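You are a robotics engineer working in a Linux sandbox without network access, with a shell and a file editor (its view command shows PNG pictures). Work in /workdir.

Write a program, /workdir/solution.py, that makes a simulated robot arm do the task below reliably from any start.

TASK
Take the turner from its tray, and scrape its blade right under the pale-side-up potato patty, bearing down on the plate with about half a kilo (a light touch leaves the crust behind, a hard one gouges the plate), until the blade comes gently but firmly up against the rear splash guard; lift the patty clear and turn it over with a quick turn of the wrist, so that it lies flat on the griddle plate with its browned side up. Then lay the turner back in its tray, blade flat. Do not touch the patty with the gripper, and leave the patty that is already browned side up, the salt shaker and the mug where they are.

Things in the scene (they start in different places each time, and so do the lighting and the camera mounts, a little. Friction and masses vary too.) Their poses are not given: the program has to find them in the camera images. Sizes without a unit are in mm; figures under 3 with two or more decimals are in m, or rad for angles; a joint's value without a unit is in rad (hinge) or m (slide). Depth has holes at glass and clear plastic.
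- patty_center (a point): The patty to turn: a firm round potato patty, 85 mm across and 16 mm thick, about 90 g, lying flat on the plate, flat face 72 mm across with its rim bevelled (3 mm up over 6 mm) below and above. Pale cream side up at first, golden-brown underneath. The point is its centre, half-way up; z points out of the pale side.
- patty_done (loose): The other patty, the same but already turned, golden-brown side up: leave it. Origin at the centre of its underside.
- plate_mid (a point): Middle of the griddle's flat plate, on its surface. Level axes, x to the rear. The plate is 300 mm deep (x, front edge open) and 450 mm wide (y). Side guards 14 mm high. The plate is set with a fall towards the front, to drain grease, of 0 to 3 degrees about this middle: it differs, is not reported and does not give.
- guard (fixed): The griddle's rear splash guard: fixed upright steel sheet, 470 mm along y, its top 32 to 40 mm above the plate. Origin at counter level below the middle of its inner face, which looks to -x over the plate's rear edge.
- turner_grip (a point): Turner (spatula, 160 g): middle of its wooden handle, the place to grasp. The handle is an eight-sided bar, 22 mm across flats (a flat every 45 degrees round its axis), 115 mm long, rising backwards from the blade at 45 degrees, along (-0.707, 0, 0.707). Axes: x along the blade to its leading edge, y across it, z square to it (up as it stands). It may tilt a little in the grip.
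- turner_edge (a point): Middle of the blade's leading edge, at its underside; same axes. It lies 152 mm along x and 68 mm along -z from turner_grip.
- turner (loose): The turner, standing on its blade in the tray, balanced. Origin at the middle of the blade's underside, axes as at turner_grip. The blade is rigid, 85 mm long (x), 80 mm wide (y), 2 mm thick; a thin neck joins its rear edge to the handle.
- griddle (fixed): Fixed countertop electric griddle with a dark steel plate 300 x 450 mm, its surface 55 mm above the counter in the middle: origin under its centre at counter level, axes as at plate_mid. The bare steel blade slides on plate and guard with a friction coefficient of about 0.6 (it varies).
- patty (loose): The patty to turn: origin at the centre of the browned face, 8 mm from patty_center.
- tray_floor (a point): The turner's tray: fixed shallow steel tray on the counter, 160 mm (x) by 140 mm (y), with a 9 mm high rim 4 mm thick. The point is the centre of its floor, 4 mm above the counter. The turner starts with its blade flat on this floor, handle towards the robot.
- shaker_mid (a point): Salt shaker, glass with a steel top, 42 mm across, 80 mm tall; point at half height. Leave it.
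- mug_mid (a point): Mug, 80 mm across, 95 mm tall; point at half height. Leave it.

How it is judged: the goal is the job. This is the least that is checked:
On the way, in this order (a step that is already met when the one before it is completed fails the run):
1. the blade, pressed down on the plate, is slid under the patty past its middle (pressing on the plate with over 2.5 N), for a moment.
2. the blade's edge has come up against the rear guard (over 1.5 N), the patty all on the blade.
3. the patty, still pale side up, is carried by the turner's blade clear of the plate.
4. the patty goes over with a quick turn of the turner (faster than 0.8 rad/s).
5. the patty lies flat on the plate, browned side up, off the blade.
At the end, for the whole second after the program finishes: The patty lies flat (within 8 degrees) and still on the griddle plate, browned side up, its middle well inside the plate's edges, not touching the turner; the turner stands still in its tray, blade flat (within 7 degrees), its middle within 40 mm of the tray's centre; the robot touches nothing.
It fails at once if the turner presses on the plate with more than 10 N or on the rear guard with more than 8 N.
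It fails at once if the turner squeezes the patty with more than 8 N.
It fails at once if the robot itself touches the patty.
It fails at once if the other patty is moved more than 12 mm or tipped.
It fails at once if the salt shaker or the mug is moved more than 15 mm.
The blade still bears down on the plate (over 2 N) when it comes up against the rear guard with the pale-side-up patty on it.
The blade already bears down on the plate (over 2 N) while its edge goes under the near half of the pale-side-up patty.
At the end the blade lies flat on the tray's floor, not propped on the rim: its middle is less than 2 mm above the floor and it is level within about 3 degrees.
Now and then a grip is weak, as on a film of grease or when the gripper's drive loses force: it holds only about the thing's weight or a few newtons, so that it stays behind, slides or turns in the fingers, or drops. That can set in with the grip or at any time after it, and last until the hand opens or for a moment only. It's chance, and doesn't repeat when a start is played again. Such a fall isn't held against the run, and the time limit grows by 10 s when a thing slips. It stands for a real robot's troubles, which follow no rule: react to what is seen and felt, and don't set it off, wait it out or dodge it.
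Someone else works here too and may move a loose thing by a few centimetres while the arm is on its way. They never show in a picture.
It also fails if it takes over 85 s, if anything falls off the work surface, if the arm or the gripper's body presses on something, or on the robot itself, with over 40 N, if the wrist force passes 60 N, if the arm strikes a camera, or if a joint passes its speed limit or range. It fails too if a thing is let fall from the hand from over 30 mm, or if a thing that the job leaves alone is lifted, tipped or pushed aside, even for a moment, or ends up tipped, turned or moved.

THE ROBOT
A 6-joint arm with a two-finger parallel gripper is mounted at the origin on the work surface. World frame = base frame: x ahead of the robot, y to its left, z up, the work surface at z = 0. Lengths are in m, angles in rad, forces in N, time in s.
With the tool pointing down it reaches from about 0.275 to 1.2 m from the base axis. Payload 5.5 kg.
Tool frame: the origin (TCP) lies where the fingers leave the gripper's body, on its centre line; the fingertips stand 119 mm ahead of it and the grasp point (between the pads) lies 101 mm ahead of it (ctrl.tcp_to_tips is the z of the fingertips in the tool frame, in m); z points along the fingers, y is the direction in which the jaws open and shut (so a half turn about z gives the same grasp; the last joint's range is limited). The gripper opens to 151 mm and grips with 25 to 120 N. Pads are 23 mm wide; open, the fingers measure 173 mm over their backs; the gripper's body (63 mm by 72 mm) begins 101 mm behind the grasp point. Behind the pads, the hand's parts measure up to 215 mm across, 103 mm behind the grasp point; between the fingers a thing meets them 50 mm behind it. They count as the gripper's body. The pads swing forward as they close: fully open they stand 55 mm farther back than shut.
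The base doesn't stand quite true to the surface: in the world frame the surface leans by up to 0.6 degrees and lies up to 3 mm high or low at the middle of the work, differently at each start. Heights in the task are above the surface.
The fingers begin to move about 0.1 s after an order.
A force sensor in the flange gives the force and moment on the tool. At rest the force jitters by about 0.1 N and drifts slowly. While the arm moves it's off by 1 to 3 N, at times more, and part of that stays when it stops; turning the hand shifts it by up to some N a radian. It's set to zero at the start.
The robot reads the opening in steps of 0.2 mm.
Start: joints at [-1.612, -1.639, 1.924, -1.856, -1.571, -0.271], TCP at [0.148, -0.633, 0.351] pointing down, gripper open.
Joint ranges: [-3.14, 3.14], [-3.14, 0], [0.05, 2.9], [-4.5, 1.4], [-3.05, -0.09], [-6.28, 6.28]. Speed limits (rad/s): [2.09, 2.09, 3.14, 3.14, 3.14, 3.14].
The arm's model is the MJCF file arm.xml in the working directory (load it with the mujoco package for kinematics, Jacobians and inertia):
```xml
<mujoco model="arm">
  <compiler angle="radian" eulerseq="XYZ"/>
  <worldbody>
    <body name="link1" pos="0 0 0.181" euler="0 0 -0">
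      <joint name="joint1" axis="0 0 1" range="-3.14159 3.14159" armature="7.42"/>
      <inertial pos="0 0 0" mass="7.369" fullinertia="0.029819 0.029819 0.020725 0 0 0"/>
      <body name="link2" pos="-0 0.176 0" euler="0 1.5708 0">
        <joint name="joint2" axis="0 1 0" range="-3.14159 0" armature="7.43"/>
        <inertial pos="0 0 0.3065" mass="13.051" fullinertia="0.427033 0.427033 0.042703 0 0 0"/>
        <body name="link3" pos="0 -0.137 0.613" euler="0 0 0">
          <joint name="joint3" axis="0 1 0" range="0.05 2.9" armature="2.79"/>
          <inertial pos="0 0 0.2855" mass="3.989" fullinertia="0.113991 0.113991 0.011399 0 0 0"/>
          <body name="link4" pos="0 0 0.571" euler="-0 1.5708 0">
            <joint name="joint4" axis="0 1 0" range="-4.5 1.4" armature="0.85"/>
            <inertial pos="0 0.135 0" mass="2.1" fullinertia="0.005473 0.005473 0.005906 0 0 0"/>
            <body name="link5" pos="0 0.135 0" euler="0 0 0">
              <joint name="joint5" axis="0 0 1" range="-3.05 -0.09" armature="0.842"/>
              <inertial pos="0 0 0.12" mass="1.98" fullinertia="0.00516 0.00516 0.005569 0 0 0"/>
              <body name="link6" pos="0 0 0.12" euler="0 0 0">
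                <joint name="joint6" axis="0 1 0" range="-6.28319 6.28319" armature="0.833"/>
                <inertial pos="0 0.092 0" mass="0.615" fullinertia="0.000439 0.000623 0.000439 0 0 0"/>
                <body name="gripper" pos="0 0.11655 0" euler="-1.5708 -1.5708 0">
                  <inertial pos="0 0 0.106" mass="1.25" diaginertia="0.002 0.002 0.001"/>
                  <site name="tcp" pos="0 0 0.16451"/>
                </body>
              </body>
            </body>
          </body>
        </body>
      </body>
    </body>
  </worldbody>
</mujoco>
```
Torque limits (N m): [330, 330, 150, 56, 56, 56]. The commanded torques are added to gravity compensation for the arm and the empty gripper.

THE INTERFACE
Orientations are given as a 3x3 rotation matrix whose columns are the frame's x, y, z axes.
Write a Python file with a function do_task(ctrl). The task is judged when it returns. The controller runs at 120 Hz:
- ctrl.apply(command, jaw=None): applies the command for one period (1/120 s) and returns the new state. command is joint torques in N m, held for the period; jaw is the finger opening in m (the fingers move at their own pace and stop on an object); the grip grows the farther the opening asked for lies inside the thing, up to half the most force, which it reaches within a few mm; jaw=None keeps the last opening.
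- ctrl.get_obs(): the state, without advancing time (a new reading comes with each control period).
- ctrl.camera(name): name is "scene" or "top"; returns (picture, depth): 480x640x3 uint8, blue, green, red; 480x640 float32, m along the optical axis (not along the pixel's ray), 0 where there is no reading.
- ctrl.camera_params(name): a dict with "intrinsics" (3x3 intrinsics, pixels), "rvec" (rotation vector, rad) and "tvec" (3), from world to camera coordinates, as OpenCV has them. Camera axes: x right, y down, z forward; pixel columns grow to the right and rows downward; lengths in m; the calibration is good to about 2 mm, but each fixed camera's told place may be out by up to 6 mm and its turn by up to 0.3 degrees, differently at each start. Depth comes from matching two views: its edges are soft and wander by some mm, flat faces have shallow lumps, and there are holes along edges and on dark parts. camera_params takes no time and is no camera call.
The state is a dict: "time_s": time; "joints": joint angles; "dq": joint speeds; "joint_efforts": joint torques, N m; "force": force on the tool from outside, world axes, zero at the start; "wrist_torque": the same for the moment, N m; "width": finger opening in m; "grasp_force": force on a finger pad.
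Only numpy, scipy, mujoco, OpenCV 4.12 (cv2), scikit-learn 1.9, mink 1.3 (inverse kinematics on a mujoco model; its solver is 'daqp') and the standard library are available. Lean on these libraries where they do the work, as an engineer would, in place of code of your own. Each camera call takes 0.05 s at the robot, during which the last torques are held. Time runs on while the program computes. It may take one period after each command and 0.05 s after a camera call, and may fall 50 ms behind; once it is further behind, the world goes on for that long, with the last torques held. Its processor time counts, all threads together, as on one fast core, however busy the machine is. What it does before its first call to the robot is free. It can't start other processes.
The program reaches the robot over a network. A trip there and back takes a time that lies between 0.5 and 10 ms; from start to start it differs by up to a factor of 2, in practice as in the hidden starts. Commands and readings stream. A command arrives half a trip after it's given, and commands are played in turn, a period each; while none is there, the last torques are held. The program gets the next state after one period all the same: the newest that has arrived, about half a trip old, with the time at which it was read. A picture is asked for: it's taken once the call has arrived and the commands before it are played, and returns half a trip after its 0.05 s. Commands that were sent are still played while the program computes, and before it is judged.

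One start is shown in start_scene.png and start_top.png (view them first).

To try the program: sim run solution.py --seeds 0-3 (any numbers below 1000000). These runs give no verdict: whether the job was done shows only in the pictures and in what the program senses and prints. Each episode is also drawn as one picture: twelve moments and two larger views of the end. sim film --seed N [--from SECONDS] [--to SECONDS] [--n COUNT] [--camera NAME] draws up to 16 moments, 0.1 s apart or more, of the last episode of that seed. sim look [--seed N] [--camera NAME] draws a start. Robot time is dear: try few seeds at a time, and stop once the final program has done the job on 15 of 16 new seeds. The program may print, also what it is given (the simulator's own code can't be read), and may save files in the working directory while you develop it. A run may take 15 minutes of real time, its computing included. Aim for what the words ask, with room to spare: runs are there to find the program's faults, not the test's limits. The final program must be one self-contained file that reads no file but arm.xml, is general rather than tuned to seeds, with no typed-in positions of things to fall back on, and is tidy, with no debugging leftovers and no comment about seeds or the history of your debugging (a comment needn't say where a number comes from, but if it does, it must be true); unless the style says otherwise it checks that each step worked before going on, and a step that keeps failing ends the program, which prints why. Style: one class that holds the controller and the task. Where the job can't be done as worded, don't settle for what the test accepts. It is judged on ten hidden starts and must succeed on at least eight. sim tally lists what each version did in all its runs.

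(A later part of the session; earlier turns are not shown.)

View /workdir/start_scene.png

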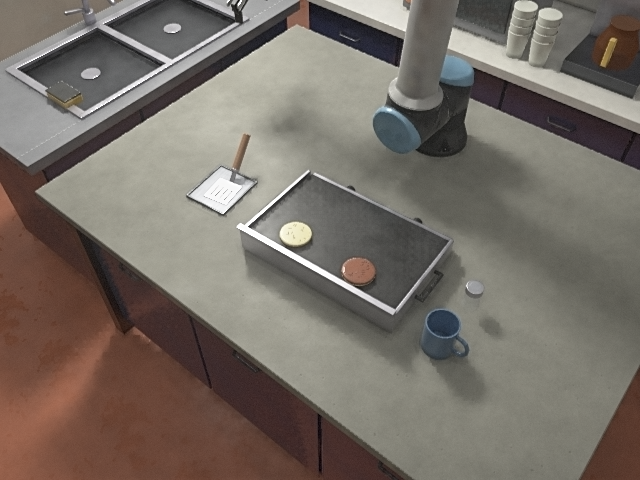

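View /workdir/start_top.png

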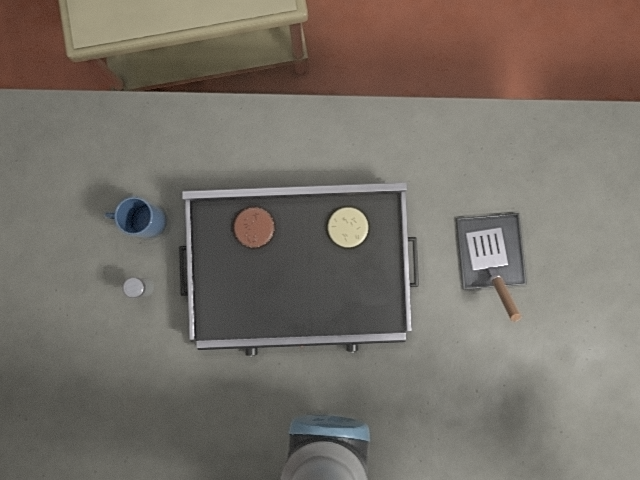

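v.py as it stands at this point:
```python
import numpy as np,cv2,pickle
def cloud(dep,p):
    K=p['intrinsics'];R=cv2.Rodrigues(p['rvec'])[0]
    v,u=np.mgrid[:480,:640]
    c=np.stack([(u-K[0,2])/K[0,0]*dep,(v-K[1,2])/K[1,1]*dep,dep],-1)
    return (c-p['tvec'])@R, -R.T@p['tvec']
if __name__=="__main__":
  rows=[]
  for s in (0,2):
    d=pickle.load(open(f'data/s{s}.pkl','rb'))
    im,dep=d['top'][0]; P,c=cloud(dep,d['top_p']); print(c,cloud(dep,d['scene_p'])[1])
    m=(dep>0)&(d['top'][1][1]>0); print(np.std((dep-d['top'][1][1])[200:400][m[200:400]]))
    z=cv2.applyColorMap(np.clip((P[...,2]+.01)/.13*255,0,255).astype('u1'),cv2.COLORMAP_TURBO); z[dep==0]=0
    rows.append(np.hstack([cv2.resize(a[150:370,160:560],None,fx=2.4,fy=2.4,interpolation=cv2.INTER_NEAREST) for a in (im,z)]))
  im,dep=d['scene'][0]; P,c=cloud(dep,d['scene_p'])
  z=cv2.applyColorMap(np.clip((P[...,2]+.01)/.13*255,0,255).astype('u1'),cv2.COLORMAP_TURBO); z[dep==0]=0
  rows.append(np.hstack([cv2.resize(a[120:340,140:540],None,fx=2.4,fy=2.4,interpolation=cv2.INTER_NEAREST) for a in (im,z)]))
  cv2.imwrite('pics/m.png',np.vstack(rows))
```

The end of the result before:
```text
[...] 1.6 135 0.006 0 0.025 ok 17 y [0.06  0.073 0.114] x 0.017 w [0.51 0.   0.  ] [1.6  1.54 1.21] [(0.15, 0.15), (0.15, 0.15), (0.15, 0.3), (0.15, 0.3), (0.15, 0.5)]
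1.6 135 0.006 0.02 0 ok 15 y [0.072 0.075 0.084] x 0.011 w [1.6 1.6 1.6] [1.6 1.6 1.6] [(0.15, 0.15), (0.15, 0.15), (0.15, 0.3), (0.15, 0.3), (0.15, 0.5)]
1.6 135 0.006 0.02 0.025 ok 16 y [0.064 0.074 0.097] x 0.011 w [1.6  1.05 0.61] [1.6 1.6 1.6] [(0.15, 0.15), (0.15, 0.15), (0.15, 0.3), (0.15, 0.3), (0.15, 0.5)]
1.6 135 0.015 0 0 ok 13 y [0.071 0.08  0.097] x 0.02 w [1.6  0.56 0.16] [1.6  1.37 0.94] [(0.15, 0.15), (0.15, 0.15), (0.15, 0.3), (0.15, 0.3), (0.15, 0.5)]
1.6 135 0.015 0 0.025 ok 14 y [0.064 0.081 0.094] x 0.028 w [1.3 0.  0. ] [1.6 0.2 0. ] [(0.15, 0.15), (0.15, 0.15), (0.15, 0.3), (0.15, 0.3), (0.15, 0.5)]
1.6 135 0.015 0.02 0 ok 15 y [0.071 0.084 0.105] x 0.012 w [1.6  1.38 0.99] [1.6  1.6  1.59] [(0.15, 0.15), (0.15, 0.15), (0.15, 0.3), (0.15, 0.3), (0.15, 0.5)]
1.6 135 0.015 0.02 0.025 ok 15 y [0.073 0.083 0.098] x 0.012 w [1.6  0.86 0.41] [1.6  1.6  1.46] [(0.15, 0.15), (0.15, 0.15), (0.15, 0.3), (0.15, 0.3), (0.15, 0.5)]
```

```bash
cd /workdir; cat > c.py <<'E'
from v import *
np.set_printoptions(precision=4,suppress=True,linewidth=170)
rows=[]
for s in range(6):
  d=pickle.load(open(f'data/s{s}.pkl','rb'));row=[]
  for n in('top','scene'):
    im,dep=d[n][0];P,c=cloud(dep,d[n+'_p']);h=cv2.cvtColor(im,cv2.COLOR_BGR2HSV)
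    ws=(dep>0)&(P[...,0]>.3)&(P[...,0]<.85)&(abs(P[...,1])<.55)
    def fit(m):
        Q=P[m];A=np.c_[Q[:,0]-.55,Q[:,1],np.ones(len(Q))];k=np.ones(len(Q),bool)
        for i in range(5):
            w=np.linalg.lstsq(A[k],Q[k,2],rcond=None)[0];r=Q[:,2]-A@w;k=abs(r)<2.5*r[k].std()
        return w,r[k].std().round(4)
    pl=cv2.erode(cv2.morphologyEx((ws&(P[...,2]>.03)&(P[...,2]<.11)).astype('u1'),cv2.MORPH_CLOSE,np.ones((5,5))),np.ones((31,31)))>0
    print(s,n,'table',*fit(ws&(abs(P[...,2])<.02)),'plate',*fit(pl&ws&(h[...,1]<40)))
    m=((h[...,1]>55)&(h[...,0]<40)&(h[...,2]>60)).astype('u1');N,L,st,ce=cv2.connectedComponentsWithStats(m)
    for i in range(1,N):
        k=L==i
        if 100<st[i,4]<3000 and ws[k].mean()>.4:
            print('    ',st[i,4],np.median(P[k&ws],0),np.percentile(h[k],[10,50,90],axis=0).T.ravel())
            if st[i,4]<700 and np.median(P[k&ws],0)[1]<-.25:
                u,v=ce[i].astype(int);v+=-35 if n=='top' else 20;row.append(cv2.resize(im[v-75:v+75,u-65:u+35],None,fx=3.2,fy=3.2,interpolation=cv2.INTER_CUBIC))
  if len(row)==2:rows.append(np.vstack(row))
cv2.imwrite('pics/m.png',np.hstack(rows))
E
python c.py
```

View /workdir/pics/m.png

```text
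0 top table [-0.0014  0.0068  0.0056] 0.0028 plate [0.0279 0.0051 0.059 ] 0.0025
     1353 [0.6806 0.1267 0.0776] [  8.   8.   9.  79. 101. 108. 111. 144. 149.]
     111 [ 0.6836 -0.1047  0.0789] [ 24.  24.  24.  56.  56.  60. 178. 195. 197.]
     505 [ 0.4783 -0.3473  0.0771] [ 11.  12.  13.  70. 107. 118.  80. 119. 129.]
0 scene table [-0.0046  0.0083  0.0013] 0.0043 plate [0.0311 0.0052 0.0557] 0.0036
     280 [ 0.4627 -0.3543  0.0616] [ 12.  13.  14.  68.  93.  99.  93. 126. 137.]
     410 [ 0.6505 -0.1008  0.0717] [ 26.   26.   27.   58.   62.   65.  203.  216.  220.1]
     875 [0.6661 0.128  0.073 ] [  9.    9.   11.   73.  106.  115.   84.4 145.  151. ]
1 top table [-0.0098  0.0044  0.0018] 0.0029 plate [0.0097 0.0085 0.056 ] 0.0024
     1363 [0.6559 0.0019 0.0703] [  8.   9.  10.  75. 103. 109. 112. 152. 157.]
     497 [ 0.461  -0.3516  0.079 ] [ 11.6  12.   13.   65.  100.  109.   87.  101.  112. ]
1 scene table [-0.0081  0.0019 -0.0084] 0.004 plate [0.0109 0.0115 0.0455] 0.0033
     289 [ 0.4646 -0.3634  0.0589] [ 12.   12.   14.   68.  100.  107.   93.  107.  121.2]
     842 [ 0.6624 -0.0032  0.0613] [  9.   9.  11.  72. 112. 122.  83. 159. 165.]
     229 [0.6642 0.1606 0.0664] [ 26.  26.  27.  56.  57.  62. 219. 236. 238.]
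2 top table [0.0041 0.007  0.0044] 0.0029 plate [0.0399 0.0037 0.0584] 0.0025
     1327 [0.6511 0.122  0.078 ] [  8.    8.    9.   77.6 105.  113.  106.  138.  145. ]
     530 [ 0.4929 -0.3834  0.0731] [ 12.  12.  13.  69.  96. 106.  95. 128. 144.]
2 scene table [ 0.0013  0.0108 -0.0041] 0.0039 plate [0.0232 0.0051 0.0502] 0.0036
     330 [ 0.4879 -0.3808  0.0548] [ 12.   13.   13.   63.   97.  107.  112.  136.5 158. ]
     578 [ 0.6369 -0.0668  0.0647] [ 23.  24.  25.  60.  67.  76. 114. 217. 224.]
     888 [0.6472 0.1328 0.0667] [  8.   9.  12.  74. 110. 121.  78. 146. 155.]
3 top table [ 0.0087 -0.0006  0.0034] 0.0029 plate [ 0.0461 -0.0005  0.058 ] 0.0025
     1306 [0.6363 0.1042 0.0764] [  8.    8.    9.   77.   98.5 105.  103.  134.  140. ]
     529 [ 0.487  -0.4042  0.0736] [ 13.  13.  14.  65.  89.  96.  85. 120. 134.]
3 scene table [ 0.0116  0.0007 -0.004 ] 0.004 plate [0.0353 0.0129 0.0502] 0.0032
     316 [ 0.4896 -0.4074  0.0629] [ 14.   14.   16.   64.   86.5  95.  112.5 131.  156.5]
     598 [ 0.6387 -0.0742  0.0675] [ 24.  25.  26.  60.  71.  79. 127. 215. 222.]
     824 [0.6413 0.1106 0.0684] [  9.    9.   12.   89.  122.  131.  101.3 140.  147. ]
4 top table [-0.0087 -0.0023 -0.0049] 0.003 plate [ 0.0395 -0.0082  0.048 ] 0.0026
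     818 [0.694  0.1337 0.0682] [ 24.  24.  24.  56.  58.  61. 154. 164. 169.]
     1295 [ 0.6674 -0.0572  0.0684] [  8.    8.    9.   80.   97.  106.  104.4 131.  138. ]
     476 [ 0.465  -0.3813  0.074 ] [ 11.   12.   12.   68.   92.5  98.5  96.  112.  150. ]
4 scene table [-0.0088 -0.0022  0.0051] 0.0041 plate [0.0446 0.0006 0.0564] 0.0037
     259 [ 0.4698 -0.3845  0.0666] [ 11.   12.   12.   65.   83.   87.  101.8 112.  122.2]
     711 [ 0.671  -0.0549  0.0769] [  8.   9.  11.  66.  95. 105.  81. 128. 136.]
     571 [0.7009 0.1355 0.0774] [ 23.  24.  24.  58.  63.  68. 137. 171. 181.]
5 top table [-0.0003  0.0084  0.0002] 0.0029 plate [0.0252 0.0085 0.0537] 0.0025
     1335 [0.6673 0.1751 0.0725] [  8.   8.   9.  76.  96. 104. 103. 144. 151.]
     483 [ 0.499  -0.4032  0.072 ] [ 12.  13.  13.  67.  92. 101.  88. 116. 124.]
5 scene table [-0.0034  0.0066  0.004 ] 0.004 plate [0.0134 0.0037 0.0584] 0.0037
     293 [ 0.5031 -0.4114  0.0647] [ 13.  13.  14.  70.  96. 102. 108. 132. 143.]
     407 [ 0.6715 -0.026   0.0755] [ 26.  26.  27.  56.  58.  61. 225. 235. 236.]
     963 [0.671  0.1756 0.0738] [  9.   9.  11.  76. 112. 122.  85. 162. 168.]
```

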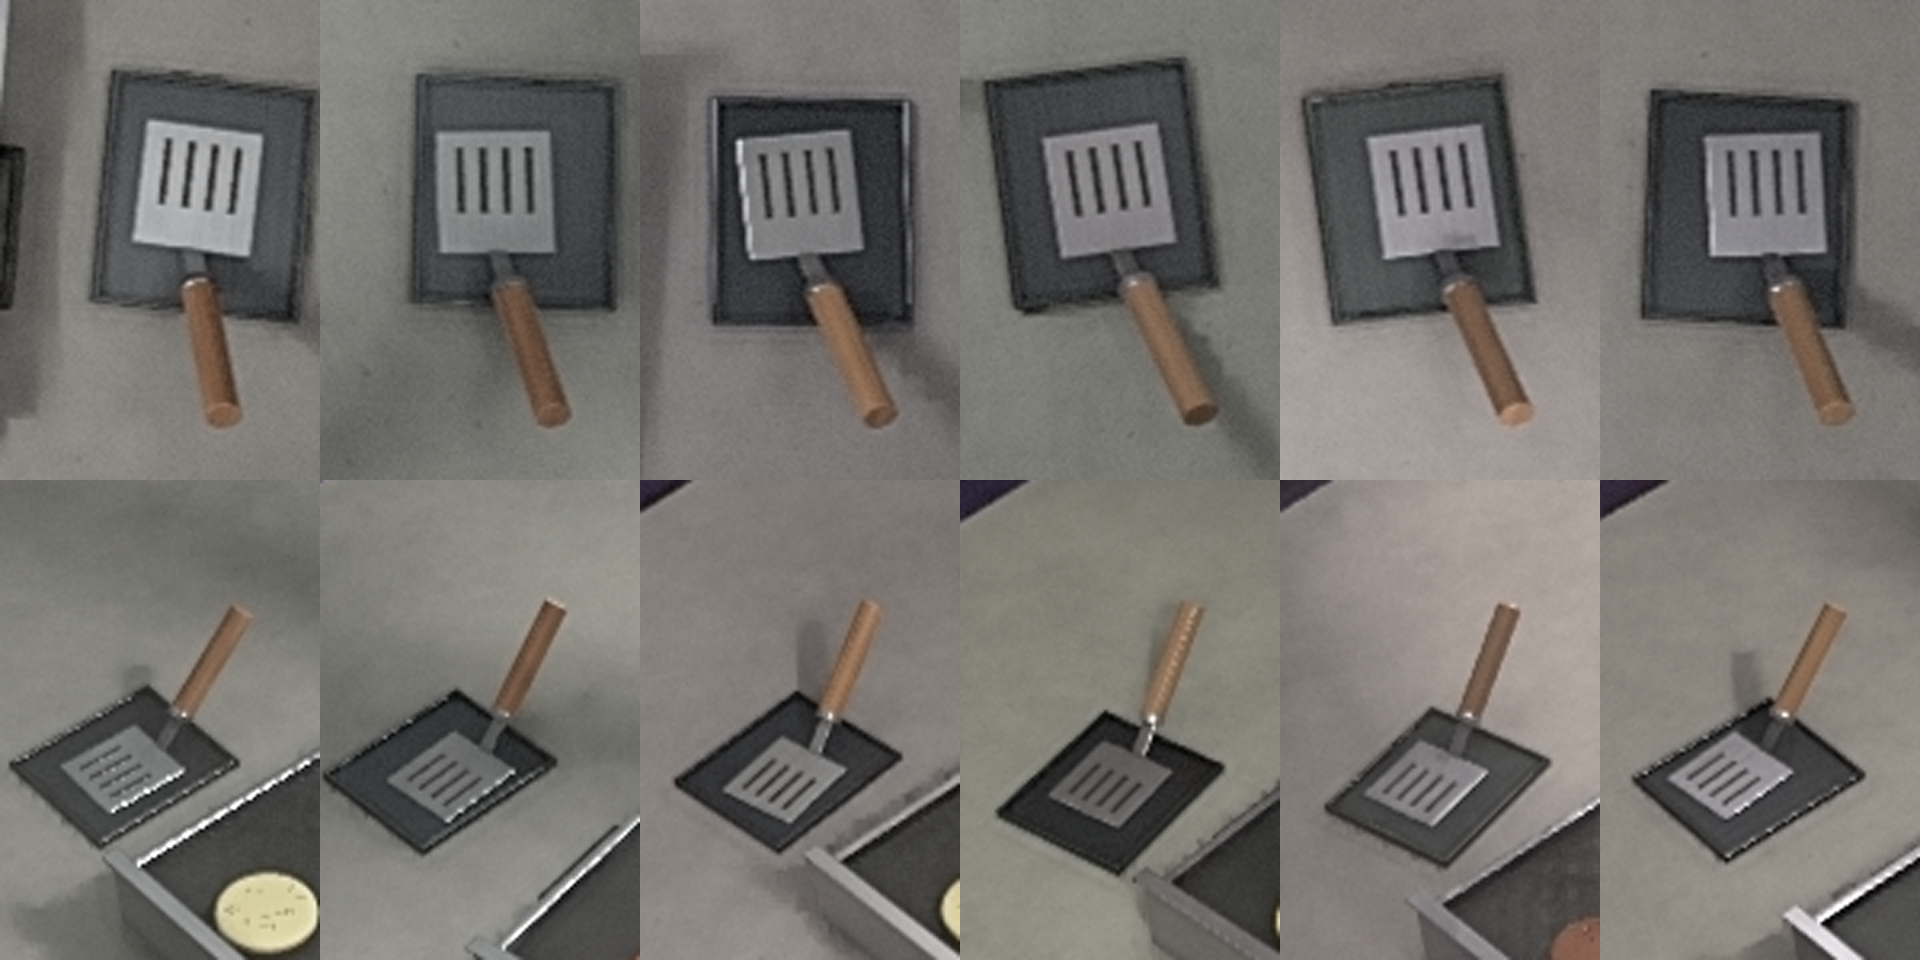

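```bash
cd /workdir; cat > core.py <<'E'
"""Turn the pale-side-up patty on the griddle with the turner, then put the turner back.

Poses are 4x4 matrices. The turner's pose is that of the middle of its leading edge.
The hand takes the handle from the right, jaws on its upper and lower flats: the jaws
then bear the scraping moment, and the hand swings up and over as the blade rolls left.
"""
from types import SimpleNamespace

import cv2
import mink
import mujoco
import numpy as np
from scipy.spatial.transform import Rotation

DT = 1 / 120
X, Y, Z = np.eye(3)


def pose(position=(0, 0, 0), turn=(0, 0, 0)):
    """Pose from a position and a rotation vector."""
    T = np.eye(4)
    T[:3, :3] = cv2.Rodrigues(np.array(turn, float))[0]
    T[:3, 3] = position
    return T


def frame(origin, x, z):
    """Pose with the given z axis, and its x axis as near to x as can be."""
    z = z / np.linalg.norm(z)
    y = np.cross(z, x)
    y = y / np.linalg.norm(y)
    T = np.eye(4)
    T[:3] = np.c_[np.cross(y, z), y, z, origin]
    return T


def place(T, points):
    return np.asarray(points) @ T[:3, :3].T + T[:3, 3]


def local(T, points):
    return (np.asarray(points) - T[:3, 3]) @ T[:3, :3]


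def turn_of(T):
    return Rotation.from_matrix(T[:3, :3]).as_rotvec()


def ease(u):
    """Minimum-jerk step from 0 to 1."""
    u = np.clip(u, 0, 1)
    return u ** 3 * (10 - 15 * u + 6 * u * u)


def rectangle(length, width, z=0.0):
    return np.array([[a * length / 2, b * width / 2, z]
                     for a, b in ((1, 1), (-1, 1), (-1, -1), (1, -1))])


def rings(count, *radii_and_heights):
    angles = (np.arange(count) + 0.5) * 2 * np.pi / count
    return np.array([[r * np.cos(a), r * np.sin(a), z]
                     for r, z in radii_and_heights for a in angles])


# The things, from their description.
BLADE_LENGTH, BLADE_WIDTH = 0.085, 0.080
BLADE_MID = -BLADE_LENGTH / 2 * X
BLADE_SIDE = BLADE_MID + BLADE_WIDTH / 2 * Y
BLADE = rectangle(BLADE_LENGTH, BLADE_WIDTH, 0.002) + BLADE_MID
GRIP = np.array([-0.152, 0, 0.068])
HANDLE_AXIS = (Z - X) / np.sqrt(2)
JAW_AXIS = (Z + X) / np.sqrt(2)
HANDLE_WIDTH, HANDLE_LENGTH = 0.022, 0.115
HANDLE = place(frame(GRIP, Y, HANDLE_AXIS),
               rings(8, (0.0119, -HANDLE_LENGTH / 2), (0.0119, HANDLE_LENGTH / 2)))
PATTY_RADIUS, PATTY_HALF = 0.0425, 0.008
PATTY = rings(24, (PATTY_RADIUS, 0), (PATTY_RADIUS, 0.005), (0.036, PATTY_HALF))
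PLATE_DEPTH, PLATE_WIDTH, PLATE_HEIGHT = 0.300, 0.450, 0.055
TRAY_FLOOR = 0.004
TRAY = np.r_[rectangle(0.160, 0.140, -TRAY_FLOOR), rectangle(0.160, 0.140, 0.009)]

# The hand on the turner.
GRASP_REACH = 0.101
HAND_SWEEP = np.radians(22)
HAND_BACK = -np.cos(HAND_SWEEP) * Y + np.sin(HAND_SWEEP) * HANDLE_AXIS
HAND_ON_TURNER = frame(GRIP + GRASP_REACH * HAND_BACK, np.cross(JAW_AXIS, HAND_BACK), -HAND_BACK)
JAW_OPEN, JAW_SHUT = 0.054, 0.008

# Joint servo, per unit of inertia.
KP, KD, KI = 400.0, 28.0, 1500.0
JOINT_FRICTION = np.zeros(6)


class Failure(Exception):
    """The job cannot go on."""


class PattyTurner:
    """The arm's controller, its sight and the task."""

    def __init__(self, ctrl):
        cv2.setNumThreads(1)
        self.ctrl = ctrl
        self.model = mujoco.MjModel.from_xml_path("arm.xml")
        self.data = mujoco.MjData(self.model)
        self.ik = mink.Configuration(self.model)
        self.ik_task = mink.FrameTask("tcp", "site", position_cost=1.0, orientation_cost=0.3)
        self.cameras = {}
        for name in ("top", "scene"):
            told = ctrl.camera_params(name)
            self.cameras[name] = SimpleNamespace(
                K=np.array(told["intrinsics"]),
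                pose=np.linalg.inv(pose(np.ravel(told["tvec"]), np.ravel(told["rvec"]))))
        self.top = self.cameras["top"]
        self.obs = ctrl.get_obs()
        self.refs = [np.array(self.obs["joints"])] * 4
        self.integral = np.zeros(6)
        self.steady_torque = np.zeros(6)
        self.target = self.hand_pose()
        self.jaw = JAW_OPEN
        self.wrench = np.zeros(6)
        self.in_hand = None

    # ------------------------------------------------------------------ motion

    def hand_pose(self):
        self.data.qpos[:] = self.obs["joints"]
        mujoco.mj_kinematics(self.model, self.data)
        T = np.eye(4)
        T[:3] = np.c_[self.data.site("tcp").xmat.reshape(3, 3), self.data.site("tcp").xpos]
        return T

    def joints_for(self, hand, near, rounds=2):
        self.ik.update(near)
        self.ik_task.set_target(mink.SE3.from_matrix(hand))
        for _ in range(rounds):
            step = mink.solve_ik(self.ik, [self.ik_task], 1.0, "daqp", damping=1e-6, limits=[])
            self.ik.integrate_inplace(step, min(1.0, 0.3 / (np.abs(step).max() + 1e-9)))
        return self.ik.q

    def step(self, hand):
        """One control period towards a hand pose: inverse dynamics plus PID."""
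        self.target = hand
        self.refs = self.refs[1:] + [self.joints_for(hand, self.refs[-1])]
        older, old, now, ahead = self.refs
        # Readings are late, so they are compared with an earlier reference than is fed forward.
        error = old - self.obs["joints"]
        speed_error = (now - older) / (2 * DT) - self.obs["dq"]
        self.integral = np.clip(self.integral + KI * error * DT, -5, 5)
        speed = (ahead - old) / (2 * DT)
        acceleration = (ahead - 2 * now + old) / DT ** 2
        self.data.qpos[:], self.data.qvel[:] = now, speed
        mujoco.mj_forward(self.model, self.data)
        moving = self.data.qfrc_bias.copy()
        self.data.qvel[:] = 0
        mujoco.mj_forward(self.model, self.data)
        torque = np.zeros(6)
        mujoco.mj_mulM(self.model, self.data, torque,
                       acceleration + KP * error + KD * speed_error + self.integral)
        torque += moving - self.data.qfrc_bias + JOINT_FRICTION * np.tanh(speed / 0.01)
        self.steady_torque += 0.15 * (torque - self.steady_torque)
        self.obs = self.ctrl.apply(torque, self.jaw)
        self.wrench += 0.35 * (np.r_[self.obs["force"], self.obs["wrist_torque"]] - self.wrench)

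    def hold(self, seconds):
        """Stand still; returns the mean force and moment."""
        readings = []
        for _ in range(round(seconds / DT)):
            self.step(self.target)
            readings.append(self.wrench.copy())
        return np.mean(readings, axis=0)

    def move(self, goal, held=np.eye(4), speed=0.2, turn_speed=0.8):
        """Take a frame fixed to the hand straight to a goal, at the given mean speeds."""
        start = self.target @ held
        way = np.linalg.inv(start) @ goal
        shift, turn, to_hand = way[:3, 3], turn_of(way), np.linalg.inv(held)
        seconds = 0.35 + max(np.linalg.norm(shift) / speed, np.linalg.norm(turn) / turn_speed)
        for s in ease(np.linspace(0, 1, round(seconds / DT))):
            self.step(start @ pose(s * shift, s * turn) @ to_hand)

    # ------------------------------------------------------------------- sight

    def look(self):
        """Take a picture with each camera, the arm standing still."""
        for name, camera in self.cameras.items():
            self.hold(0.1)
            self.obs = self.ctrl.apply(self.steady_torque, self.jaw)
            picture, camera.depth = self.ctrl.camera(name)
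            self.develop(camera, picture)

    @staticmethod
    def develop(camera, picture):
        """Make the maps in which the things stand out from their surroundings."""
        blue, green, red = cv2.split(cv2.GaussianBlur(picture.astype(np.float32), (0, 0), 0.7))
        camera.bright = np.log(blue + green + red + 30)
        camera.dark = -camera.bright
        camera.warmth = (red - blue) / (red + 15)
        camera.warm = (red - blue) / 80
        camera.yellowness = (green - blue) / np.maximum(red - blue, 1)

    @staticmethod
    def project(camera, points):
        rays = local(camera.pose, points) @ camera.K.T
        return rays[..., :2] / rays[..., 2:]

    @staticmethod
    def rays(camera, pixels):
        pixels = np.atleast_2d(pixels)
        return np.c_[pixels, np.ones(len(pixels))] @ np.linalg.inv(camera.K).T @ camera.pose[:3, :3].T

    def on_plane(self, camera, pixel, plane, height=0.0):
        """The point seen at a pixel, if it lies at a height over a pose's xy plane."""
        ray, eye = self.rays(camera, pixel)[0], camera.pose[:3, 3]
        return eye + ray * (height - local(plane, eye)[2]) / (ray @ plane[:3, 2])

    def cloud(self, camera):
        pixels = np.indices(camera.depth.shape)[::-1].reshape(2, -1).T
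        rays = self.rays(camera, pixels).reshape(*camera.depth.shape, 3)
        return camera.pose[:3, 3] + rays * camera.depth[..., None]

    @staticmethod
    def fit_plane(points, at):
        """The plane through most of the points, as a pose over the place 'at'."""
        rows = np.c_[points[:, :2] - at[:2], np.ones(len(points))]
        keep = np.ones(len(points), bool)
        for _ in range(6):
            fit = np.linalg.lstsq(rows[keep], points[keep, 2], rcond=None)[0]
            miss = points[:, 2] - rows @ fit
            keep = np.abs(miss) < 2.5 * miss[keep].std()
        return frame(np.r_[at[:2], fit[2]], X, np.r_[-fit[:2], 1])

    def edges(self, camera, corners, shade, reach):
        """Seek a convex shape's outline, within reach pixels, where the named map falls off.

        Returns points on the outline, their normals in the picture, how far out the edge
        was found, and whether it was found.
        """
        hull = cv2.convexHull(self.project(camera, corners).astype(np.float32), returnPoints=False)
        loop = corners[np.r_[hull[:, 0], hull[0]]]
        sides = np.diff(self.project(camera, loop), axis=0)
        lengths = np.linalg.norm(sides, axis=1) + 1e-9
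        along = np.r_[0, np.cumsum(lengths)]
        stops = np.arange(1, along[-1], 2.0)
        points = np.transpose([np.interp(stops, along, column) for column in loop.T])
        normals = (sides[:, ::-1] * (1, -1) / lengths[:, None])[np.searchsorted(along, stops) - 1]
        offsets = np.arange(-reach - 1, reach + 1.01, 0.125)
        probes = self.project(camera, points)[:, None] + normals[:, None] * offsets[:, None]
        profile = cv2.remap(getattr(camera, shade), probes.astype(np.float32), None, cv2.INTER_CUBIC)
        fall = cv2.blur(profile[:, :-16] - profile[:, 16:], (9, 1))
        best = fall.argmax(axis=1)
        found = (fall.max(axis=1) > 0.1) & (best > 0) & (best < fall.shape[1] - 1)
        return points, normals, offsets[best + 8], found

    def fit(self, T, parts, cameras, freedom, reaches=(6, 4, 2, 2)):
        """Refine a pose so that its parts' outlines lie on edges in the pictures.

        freedom: rows are the twists (in the pose's own frame) by which it may plausibly be out.
        Returns the pose, and for each part the share of its outline that was seen there.
        """
        total = np.zeros(len(freedom))
        for reach in reaches:
            rows, misses, seen = [], [], []
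            for corners, shade in parts:
                hits = []
                for camera in cameras:
                    points, normals, miss, found = self.edges(camera, place(T, corners), shade, reach)
                    own, pixels = local(T, points), self.project(camera, points)
                    nudged = own + 1e-3 * (freedom[:, None, :3] + np.cross(freedom[:, None, 3:], own))
                    slope = ((self.project(camera, place(T, nudged)) - pixels) * normals).sum(-1) / 1e-3
                    rows.append(slope.T[found])
                    misses.append(miss[found])
                    hits.append(found & (np.abs(miss) < 1.3))
                seen.append(np.concatenate(hits).mean())
            rows, misses = np.concatenate(rows), np.concatenate(misses)
            change = np.zeros(len(freedom))
            for scale in (reach, reach / 2, reach / 3, reach / 3):
                weighted = rows.T / (1 + ((misses - rows @ change) / scale) ** 2)
                change = np.linalg.solve(weighted @ rows + np.eye(len(freedom)), weighted @ misses - total)
            total += change
            T = T @ pose(*np.split(change @ freedom, 2))
        return T, np.array(seen)

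    def blobs(self, camera, mask, least):
        """Pixels and rough place of each patch of a mask that lies on the counter."""
        count, labels, stats, _ = cv2.connectedComponentsWithStats(mask.astype(np.uint8))
        for label in range(1, count):
            left, top, width, height, area = stats[label]
            if least < area < 4000:
                rows, columns = np.nonzero(labels[top:top + height, left:left + width] == label)
                pixels, depth = np.c_[columns + left, rows + top], camera.depth[rows + top, columns + left]
                if np.any(depth > 0):
                    points = camera.pose[:3, 3] + self.rays(camera, pixels) * depth[:, None]
                    spot = np.median(points[depth > 0], axis=0)
                    if -0.02 < spot[2] < 0.25 and np.linalg.norm(spot - self.plate[:3, 3]) < 0.7:
                        yield pixels, spot

    def find_patties(self, camera):
        """Poses of the patties that lie flat on the plate: those pale side up, and the browned."""
        pale, browned = [], []
        disc = cv2.getStructuringElement(cv2.MORPH_ELLIPSE, (15, 15))
        for found, mask in ((pale, (camera.warmth > 0.12) & (camera.yellowness > 0.62)),
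                            (browned, (camera.warmth > 0.22) & (camera.yellowness < 0.55))):
            mask = cv2.morphologyEx(mask.astype(np.uint8), cv2.MORPH_CLOSE, np.ones((3, 3)))
            for pixels, _ in self.blobs(camera, cv2.morphologyEx(mask, cv2.MORPH_OPEN, disc), 300):
                T = self.plate.copy()
                T[:3, 3] = self.on_plane(camera, pixels.mean(axis=0), self.plate, 0.012) - 0.004 * Z
                if self.over_plate(T[:3, 3]):
                    T, seen = self.fit(T, [(PATTY, "warm")], [camera], SLIDE[:2])
                    if seen[0] > 0.45:
                        found.append(T[:3, 3])
        return pale, browned

    def over_plate(self, point, margin=0.0):
        return np.all(np.abs(local(self.plate, point)[:2]) < np.array([PLATE_DEPTH, PLATE_WIDTH]) / 2 - margin)

    def survey(self):
        """Find counter and plate, and shift the two cameras so that they agree."""
        clouds = {name: self.cloud(camera) for name, camera in self.cameras.items()}
        raised = (np.abs(clouds["top"][..., 2] - PLATE_HEIGHT - 0.01) < 0.035).astype(np.uint8)
        raised = cv2.morphologyEx(raised, cv2.MORPH_CLOSE, np.ones((5, 5)))
        raised = cv2.morphologyEx(raised, cv2.MORPH_OPEN, np.ones((41, 41)))
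        count, labels, stats, _ = cv2.connectedComponentsWithStats(raised)
        if count < 2:
            raise Failure("the griddle is not in sight")
        griddle = clouds["top"][(labels == 1 + stats[1:, 4].argmax()) & (self.top.depth > 0)]
        middle, _, angle = cv2.minAreaRect(griddle[:, :2].astype(np.float32))
        rough = pose((*middle, 0), np.radians((angle + 45) % 90 - 45) * Z)

        counters, plates = [], []
        for cloud in clouds.values():
            points = cloud[::2, ::2].reshape(-1, 3)
            x, y, z = np.abs(local(rough, points)).T
            counters.append(self.fit_plane(
                points[(z < 0.025) & (x < 0.3) & (y < 0.6) & ((x > 0.2) | (y > 0.28))], rough[:3, 3]))
            plates.append(self.fit_plane(points[(z < 0.1) & (x < 0.13) & (y < 0.2)], rough[:3, 3]))
        # The counter is known to lie nearer to z = 0 than either camera can tell.
        height = 0.3 * np.mean([T[2, 3] for T in counters])
        for camera, counter in zip(self.cameras.values(), counters):
            camera.pose[2, 3] += height - counter[2, 3]
        self.counter = frame((*middle, height), rough[:3, 0], counters[0][:3, 2] + counters[1][:3, 2])
        falls = [(counter[:3, 2] - plate[:3, 2]) @ rough[:3, 0] for counter, plate in zip(counters, plates)]
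        self.plate, seen = self.fit(self.counter @ pose(PLATE_HEIGHT * Z, -np.average(falls, weights=(3, 1)) * Y),
                                    [(rectangle(PLATE_DEPTH, PLATE_WIDTH) + PLATE_RIM, "dark")], [self.top], SLIDE, (9, 6, 4, 3))
        self.dbg = falls, seen

        sights = [self.find_patties(camera) for camera in self.cameras.values()]
        if any(len(found) != 1 for sight in sights for found in sight):
            raise Failure("did not find one pale and one browned patty on the plate")
        gap = (np.array(sights[1]) - np.array(sights[0])).mean(axis=(0, 1)) * (1, 1, 0)
        self.dbg += ((np.array(sights[1]) - np.array(sights[0]))[:, 0, :2].ravel() * 1e3,)
        for T, share in ((self.top.pose, 0.4), (self.plate, 0.4), (self.cameras["scene"].pose, -0.6)):
            T[:3, 3] += share * gap

    def find_turner(self):
        """Pose of the turner at rest, from its wooden handle and bright blade."""
        wood = (self.top.warmth > 0.2) & (self.top.yellowness < 0.62)
        disc = cv2.getStructuringElement(cv2.MORPH_ELLIPSE, (21, 21))
        wood &= cv2.dilate(cv2.morphologyEx(wood.astype(np.uint8), cv2.MORPH_OPEN, disc), np.ones((3, 3))) == 0
        fits = []
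        for pixels, spot in self.blobs(self.top, wood, 150):
            middle = pixels.mean(axis=0)
            along = np.linalg.svd(pixels - middle, full_matrices=False)[2][0]
            along *= np.sqrt(3) * ((pixels - middle) @ along).std()
            for ground in (self.counter @ pose(TRAY_FLOOR * Z), self.plate):
                for rest in RESTS:
                    ends = place(rest, GRIP + np.outer((-0.5, 0.5), HANDLE_LENGTH * HANDLE_AXIS))
                    for way in (along, -along):
                        low = self.on_plane(self.top, middle - way, ground, ends[0, 2])
                        high = self.on_plane(self.top, middle + way, ground, ends[1, 2])
                        T = (frame((low + high) / 2, low - high, ground[:3, 2])
                             @ np.linalg.inv(frame(ends.mean(axis=0), ends[0] - ends[1], Z)) @ rest)
                        fits.append(self.fit(T, TURNER, self.cameras.values(), LOOSE, (5, 3, 2)))
        if fits:
            T, seen = self.fit(max(fits, key=lambda fit: fit[1].sum())[0], TURNER, self.cameras.values(), LOOSE, (3, 2))
            self.dbg = seen
            if seen.mean() > 0.35:
                return T
        return None

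    def find_tray(self, turner):
        """Pose of the tray's floor: the dark rectangle round the blade."""
        floor = self.counter @ pose(TRAY_FLOOR * Z)
        blade = place(floor, local(floor, place(turner, BLADE_MID)) * (1, 1, 0))
        near = frame(blade, turner[:3, 0], floor[:3, 2])
        fits = [self.fit(near @ pose(shift), [(TRAY, "dark")], self.cameras.values(), SLIDE, (14, 9, 5, 3, 2))
                for shift in np.r_[[(0, 0, 0)], rectangle(0.03, 0.03)]]
        T, seen = max(fits, key=lambda fit: fit[1][0])
        self.dbg = [f[1][0].round(2) for f in fits]
        if seen[0] < 0.3:
            raise Failure("did not find the tray")
        return T


# What the cameras look for, and how far a guess at its pose may be out.
TURNER = [(HANDLE, "warm"), (BLADE, "bright")]
PLATE_RIM = np.outer((0.014, 0.014, 0.014, 0.014), Z)
SLIDE = np.diag([0.02, 0.02, 0, 0, 0, 0.2])[[0, 1, 5]]
LOOSE = np.diag([0.01, 0.01, 0.005, 0.03, 0.03, 0.1])
RESTS = [np.eye(4)]
E
cat > tp.py <<'E'
import sys,pickle,time,importlib
S=importlib.import_module(sys.argv[1]);globals().update({k:v for k,v in vars(S).items() if k[0]!='_'})
np.set_printoptions(precision=3,suppress=True,linewidth=170)
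class C:
    def __init__(s,d):s.d=d
    def camera(s,n):return s.d[n][0]
    def camera_params(s,n):return s.d[n+'_p']
    def get_obs(s):return dict(joints=np.array([-1.612,-1.639,1.924,-1.856,-1.571,-.271]),dq=np.zeros(6),force=np.zeros(3),wrist_torque=np.zeros(3),time_s=0,width=.1,grasp_force=0)
    def apply(s,*a):return s.get_obs()
out=[]
for s in range(6):
    d=pickle.load(open(f'data/s{s}.pkl','rb'));r=PattyTurner(C(d));t=time.process_time();r.look();t1=time.process_time();r.survey();print(s,'survey',t1-t,time.process_time()-t1,r.dbg,r.plate[:3,3],np.degrees(turn_of(r.plate)))
    t=time.process_time();T=r.find_turner();L=np.linalg.inv(r.counter)@T;print('  turner',time.process_time()-t,r.dbg,T[:3,3],L[2,3]*1e3,np.degrees(L[2,:2]),np.degrees(turn_of(T))[2])
    tr=r.find_tray(T);print('  tray',r.dbg,tr[:3,3]);p,b=r.find_patties(r.top);print('  ',local(r.plate,p+b).ravel())
    im=cv2.resize(d['top'][0][0],None,fx=3,fy=3,interpolation=cv2.INTER_CUBIC)
    for V in(place(T,HANDLE),place(T,BLADE),place(tr,TRAY),place(r.plate,rectangle(.3,.45)),PATTY+p[0],PATTY+b[0]):
        cv2.polylines(im,[cv2.convexHull(np.round(r.project(r.top,V)*3+1).astype('i4'))],True,(0,255,0))
    out.append(im[450:1080,480:1640])
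cv2.imwrite('pics/m.png',np.vstack([np.hstack(out[i:i+2]) for i in(0,2,4)]))
E
OPENBLAS_NUM_THREADS=1 python tp.py core
```

View /workdir/pics/m.png

```text
0 survey 0.030307123999999963 0.09538420300000006 ([np.float64(0.031423743876457876), np.float64(0.06042128367731596)], array([0.994]), array([-15.785,  -2.5  , -15.959,  -1.489])) [0.581 0.022 0.056] [ 0.346 -2.049 -5.693]
  turner 0.02613085100000001 [0.794 1.   ] [ 0.623 -0.371  0.   ] 2.236523043066979 [-2.011 -1.045] -8.399359388632618
  tray [np.float64(0.8), np.float64(0.8), np.float64(0.8), np.float64(0.8), np.float64(0.8)] [ 0.575 -0.368  0.002]
   [ 0.089 -0.113  0.008  0.082  0.113  0.008]
1 survey 0.013015019999999988 0.08412228500000007 ([np.float64(0.021319729363703736), np.float64(0.030515394647890364)], array([0.994]), array([ 4.787, -7.492,  4.6  , -8.681])) [0.574 0.082 0.054] [ 0.27  -0.834  5.218]
  turner 0.023760557999999987 [0.848 1.   ] [ 0.613 -0.358  0.001] 3.435735079102291 [-2.86  -1.358] -0.7736101739038865
  tray [np.float64(0.88), np.float64(0.88), np.float64(0.88), np.float64(0.88), np.float64(0.88)] [ 0.57  -0.371  0.002]
   [ 0.082  0.086  0.008  0.077 -0.091  0.008]
2 survey 0.016860953000000012 0.08894291799999998 ([np.float64(0.03672582971659273), np.float64(0.04690275552003943)], array([0.983]), array([-5.367,  9.229, -5.959,  8.271])) [0.566 0.028 0.055] [ 0.427 -2.443 -4.724]
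  turner 0.024806748999999906 [0.875 1.   ] [ 0.642 -0.365 -0.001] 2.0087127281262855 [-1.748 -2.027] 6.387747939006837
  tray [np.float64(0.69), np.float64(0.69), np.float64(0.69), np.float64(0.68), np.float64(0.69)] [ 0.587 -0.373  0.   ]
   [ 0.08  -0.095  0.008  0.076  0.104  0.008]
3 survey 0.011662749000000083 0.07253584600000007 ([np.float64(0.03888931738082589), np.float64(0.03250752704157269)], array([0.98]), array([3.137, 3.109, 2.512, 3.972])) [0.553 0.017 0.055] [ 0.026 -2.743  0.959]
  turner 0.0257815990000001 [0.821 0.992] [ 0.64  -0.378  0.003] 1.9396142638850016 [-3.528 -1.073] 8.910547568979071
  tray [np.float64(0.86), np.float64(0.86), np.float64(0.86), np.float64(0.86), np.float64(0.86)] [ 0.602 -0.378  0.004]
   [ 0.08  -0.097  0.008  0.087  0.088  0.008]
4 survey 0.011783628999999962 0.08483234500000014 ([np.float64(0.04987735804302496), np.float64(0.0721347010673616)], array([1.]), array([-2.298, -0.656, -0.444, -0.122])) [0.596 0.041 0.055] [-0.274 -2.723 -5.075]
  turner 0.026352230000000088 [0.702 1.   ] [ 0.613 -0.365 -0.001] -1.4474437890986633 [-1.726 -1.119] 7.87791414081165
  tray [np.float64(0.87), np.float64(0.87), np.float64(0.87), np.float64(0.87), np.float64(0.87)] [ 0.566 -0.358  0.005]
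   [ 0.09   0.102  0.008  0.08  -0.091  0.008]
5 survey 0.011209977999999898 0.07251286600000006 ([np.float64(0.026855846479023015), np.float64(0.03331789933679589)], array([0.992]), array([ 3.729, -2.54 ,  2.266, -2.31 ])) [0.593 0.064 0.056] [ 0.381 -1.461 -2.651]
  turner 0.025347908999999946 [0.728 0.992] [ 0.652 -0.403 -0.001] 2.2402751360575013 [-2.695 -1.088] 0.9903156991161607
  tray [np.float64(0.75), np.float64(0.75), np.float64(0.75), np.float64(0.75), np.float64(0.75)] [ 0.599 -0.391  0.001]
   [ 0.079 -0.085  0.008  0.071  0.115  0.008]
```

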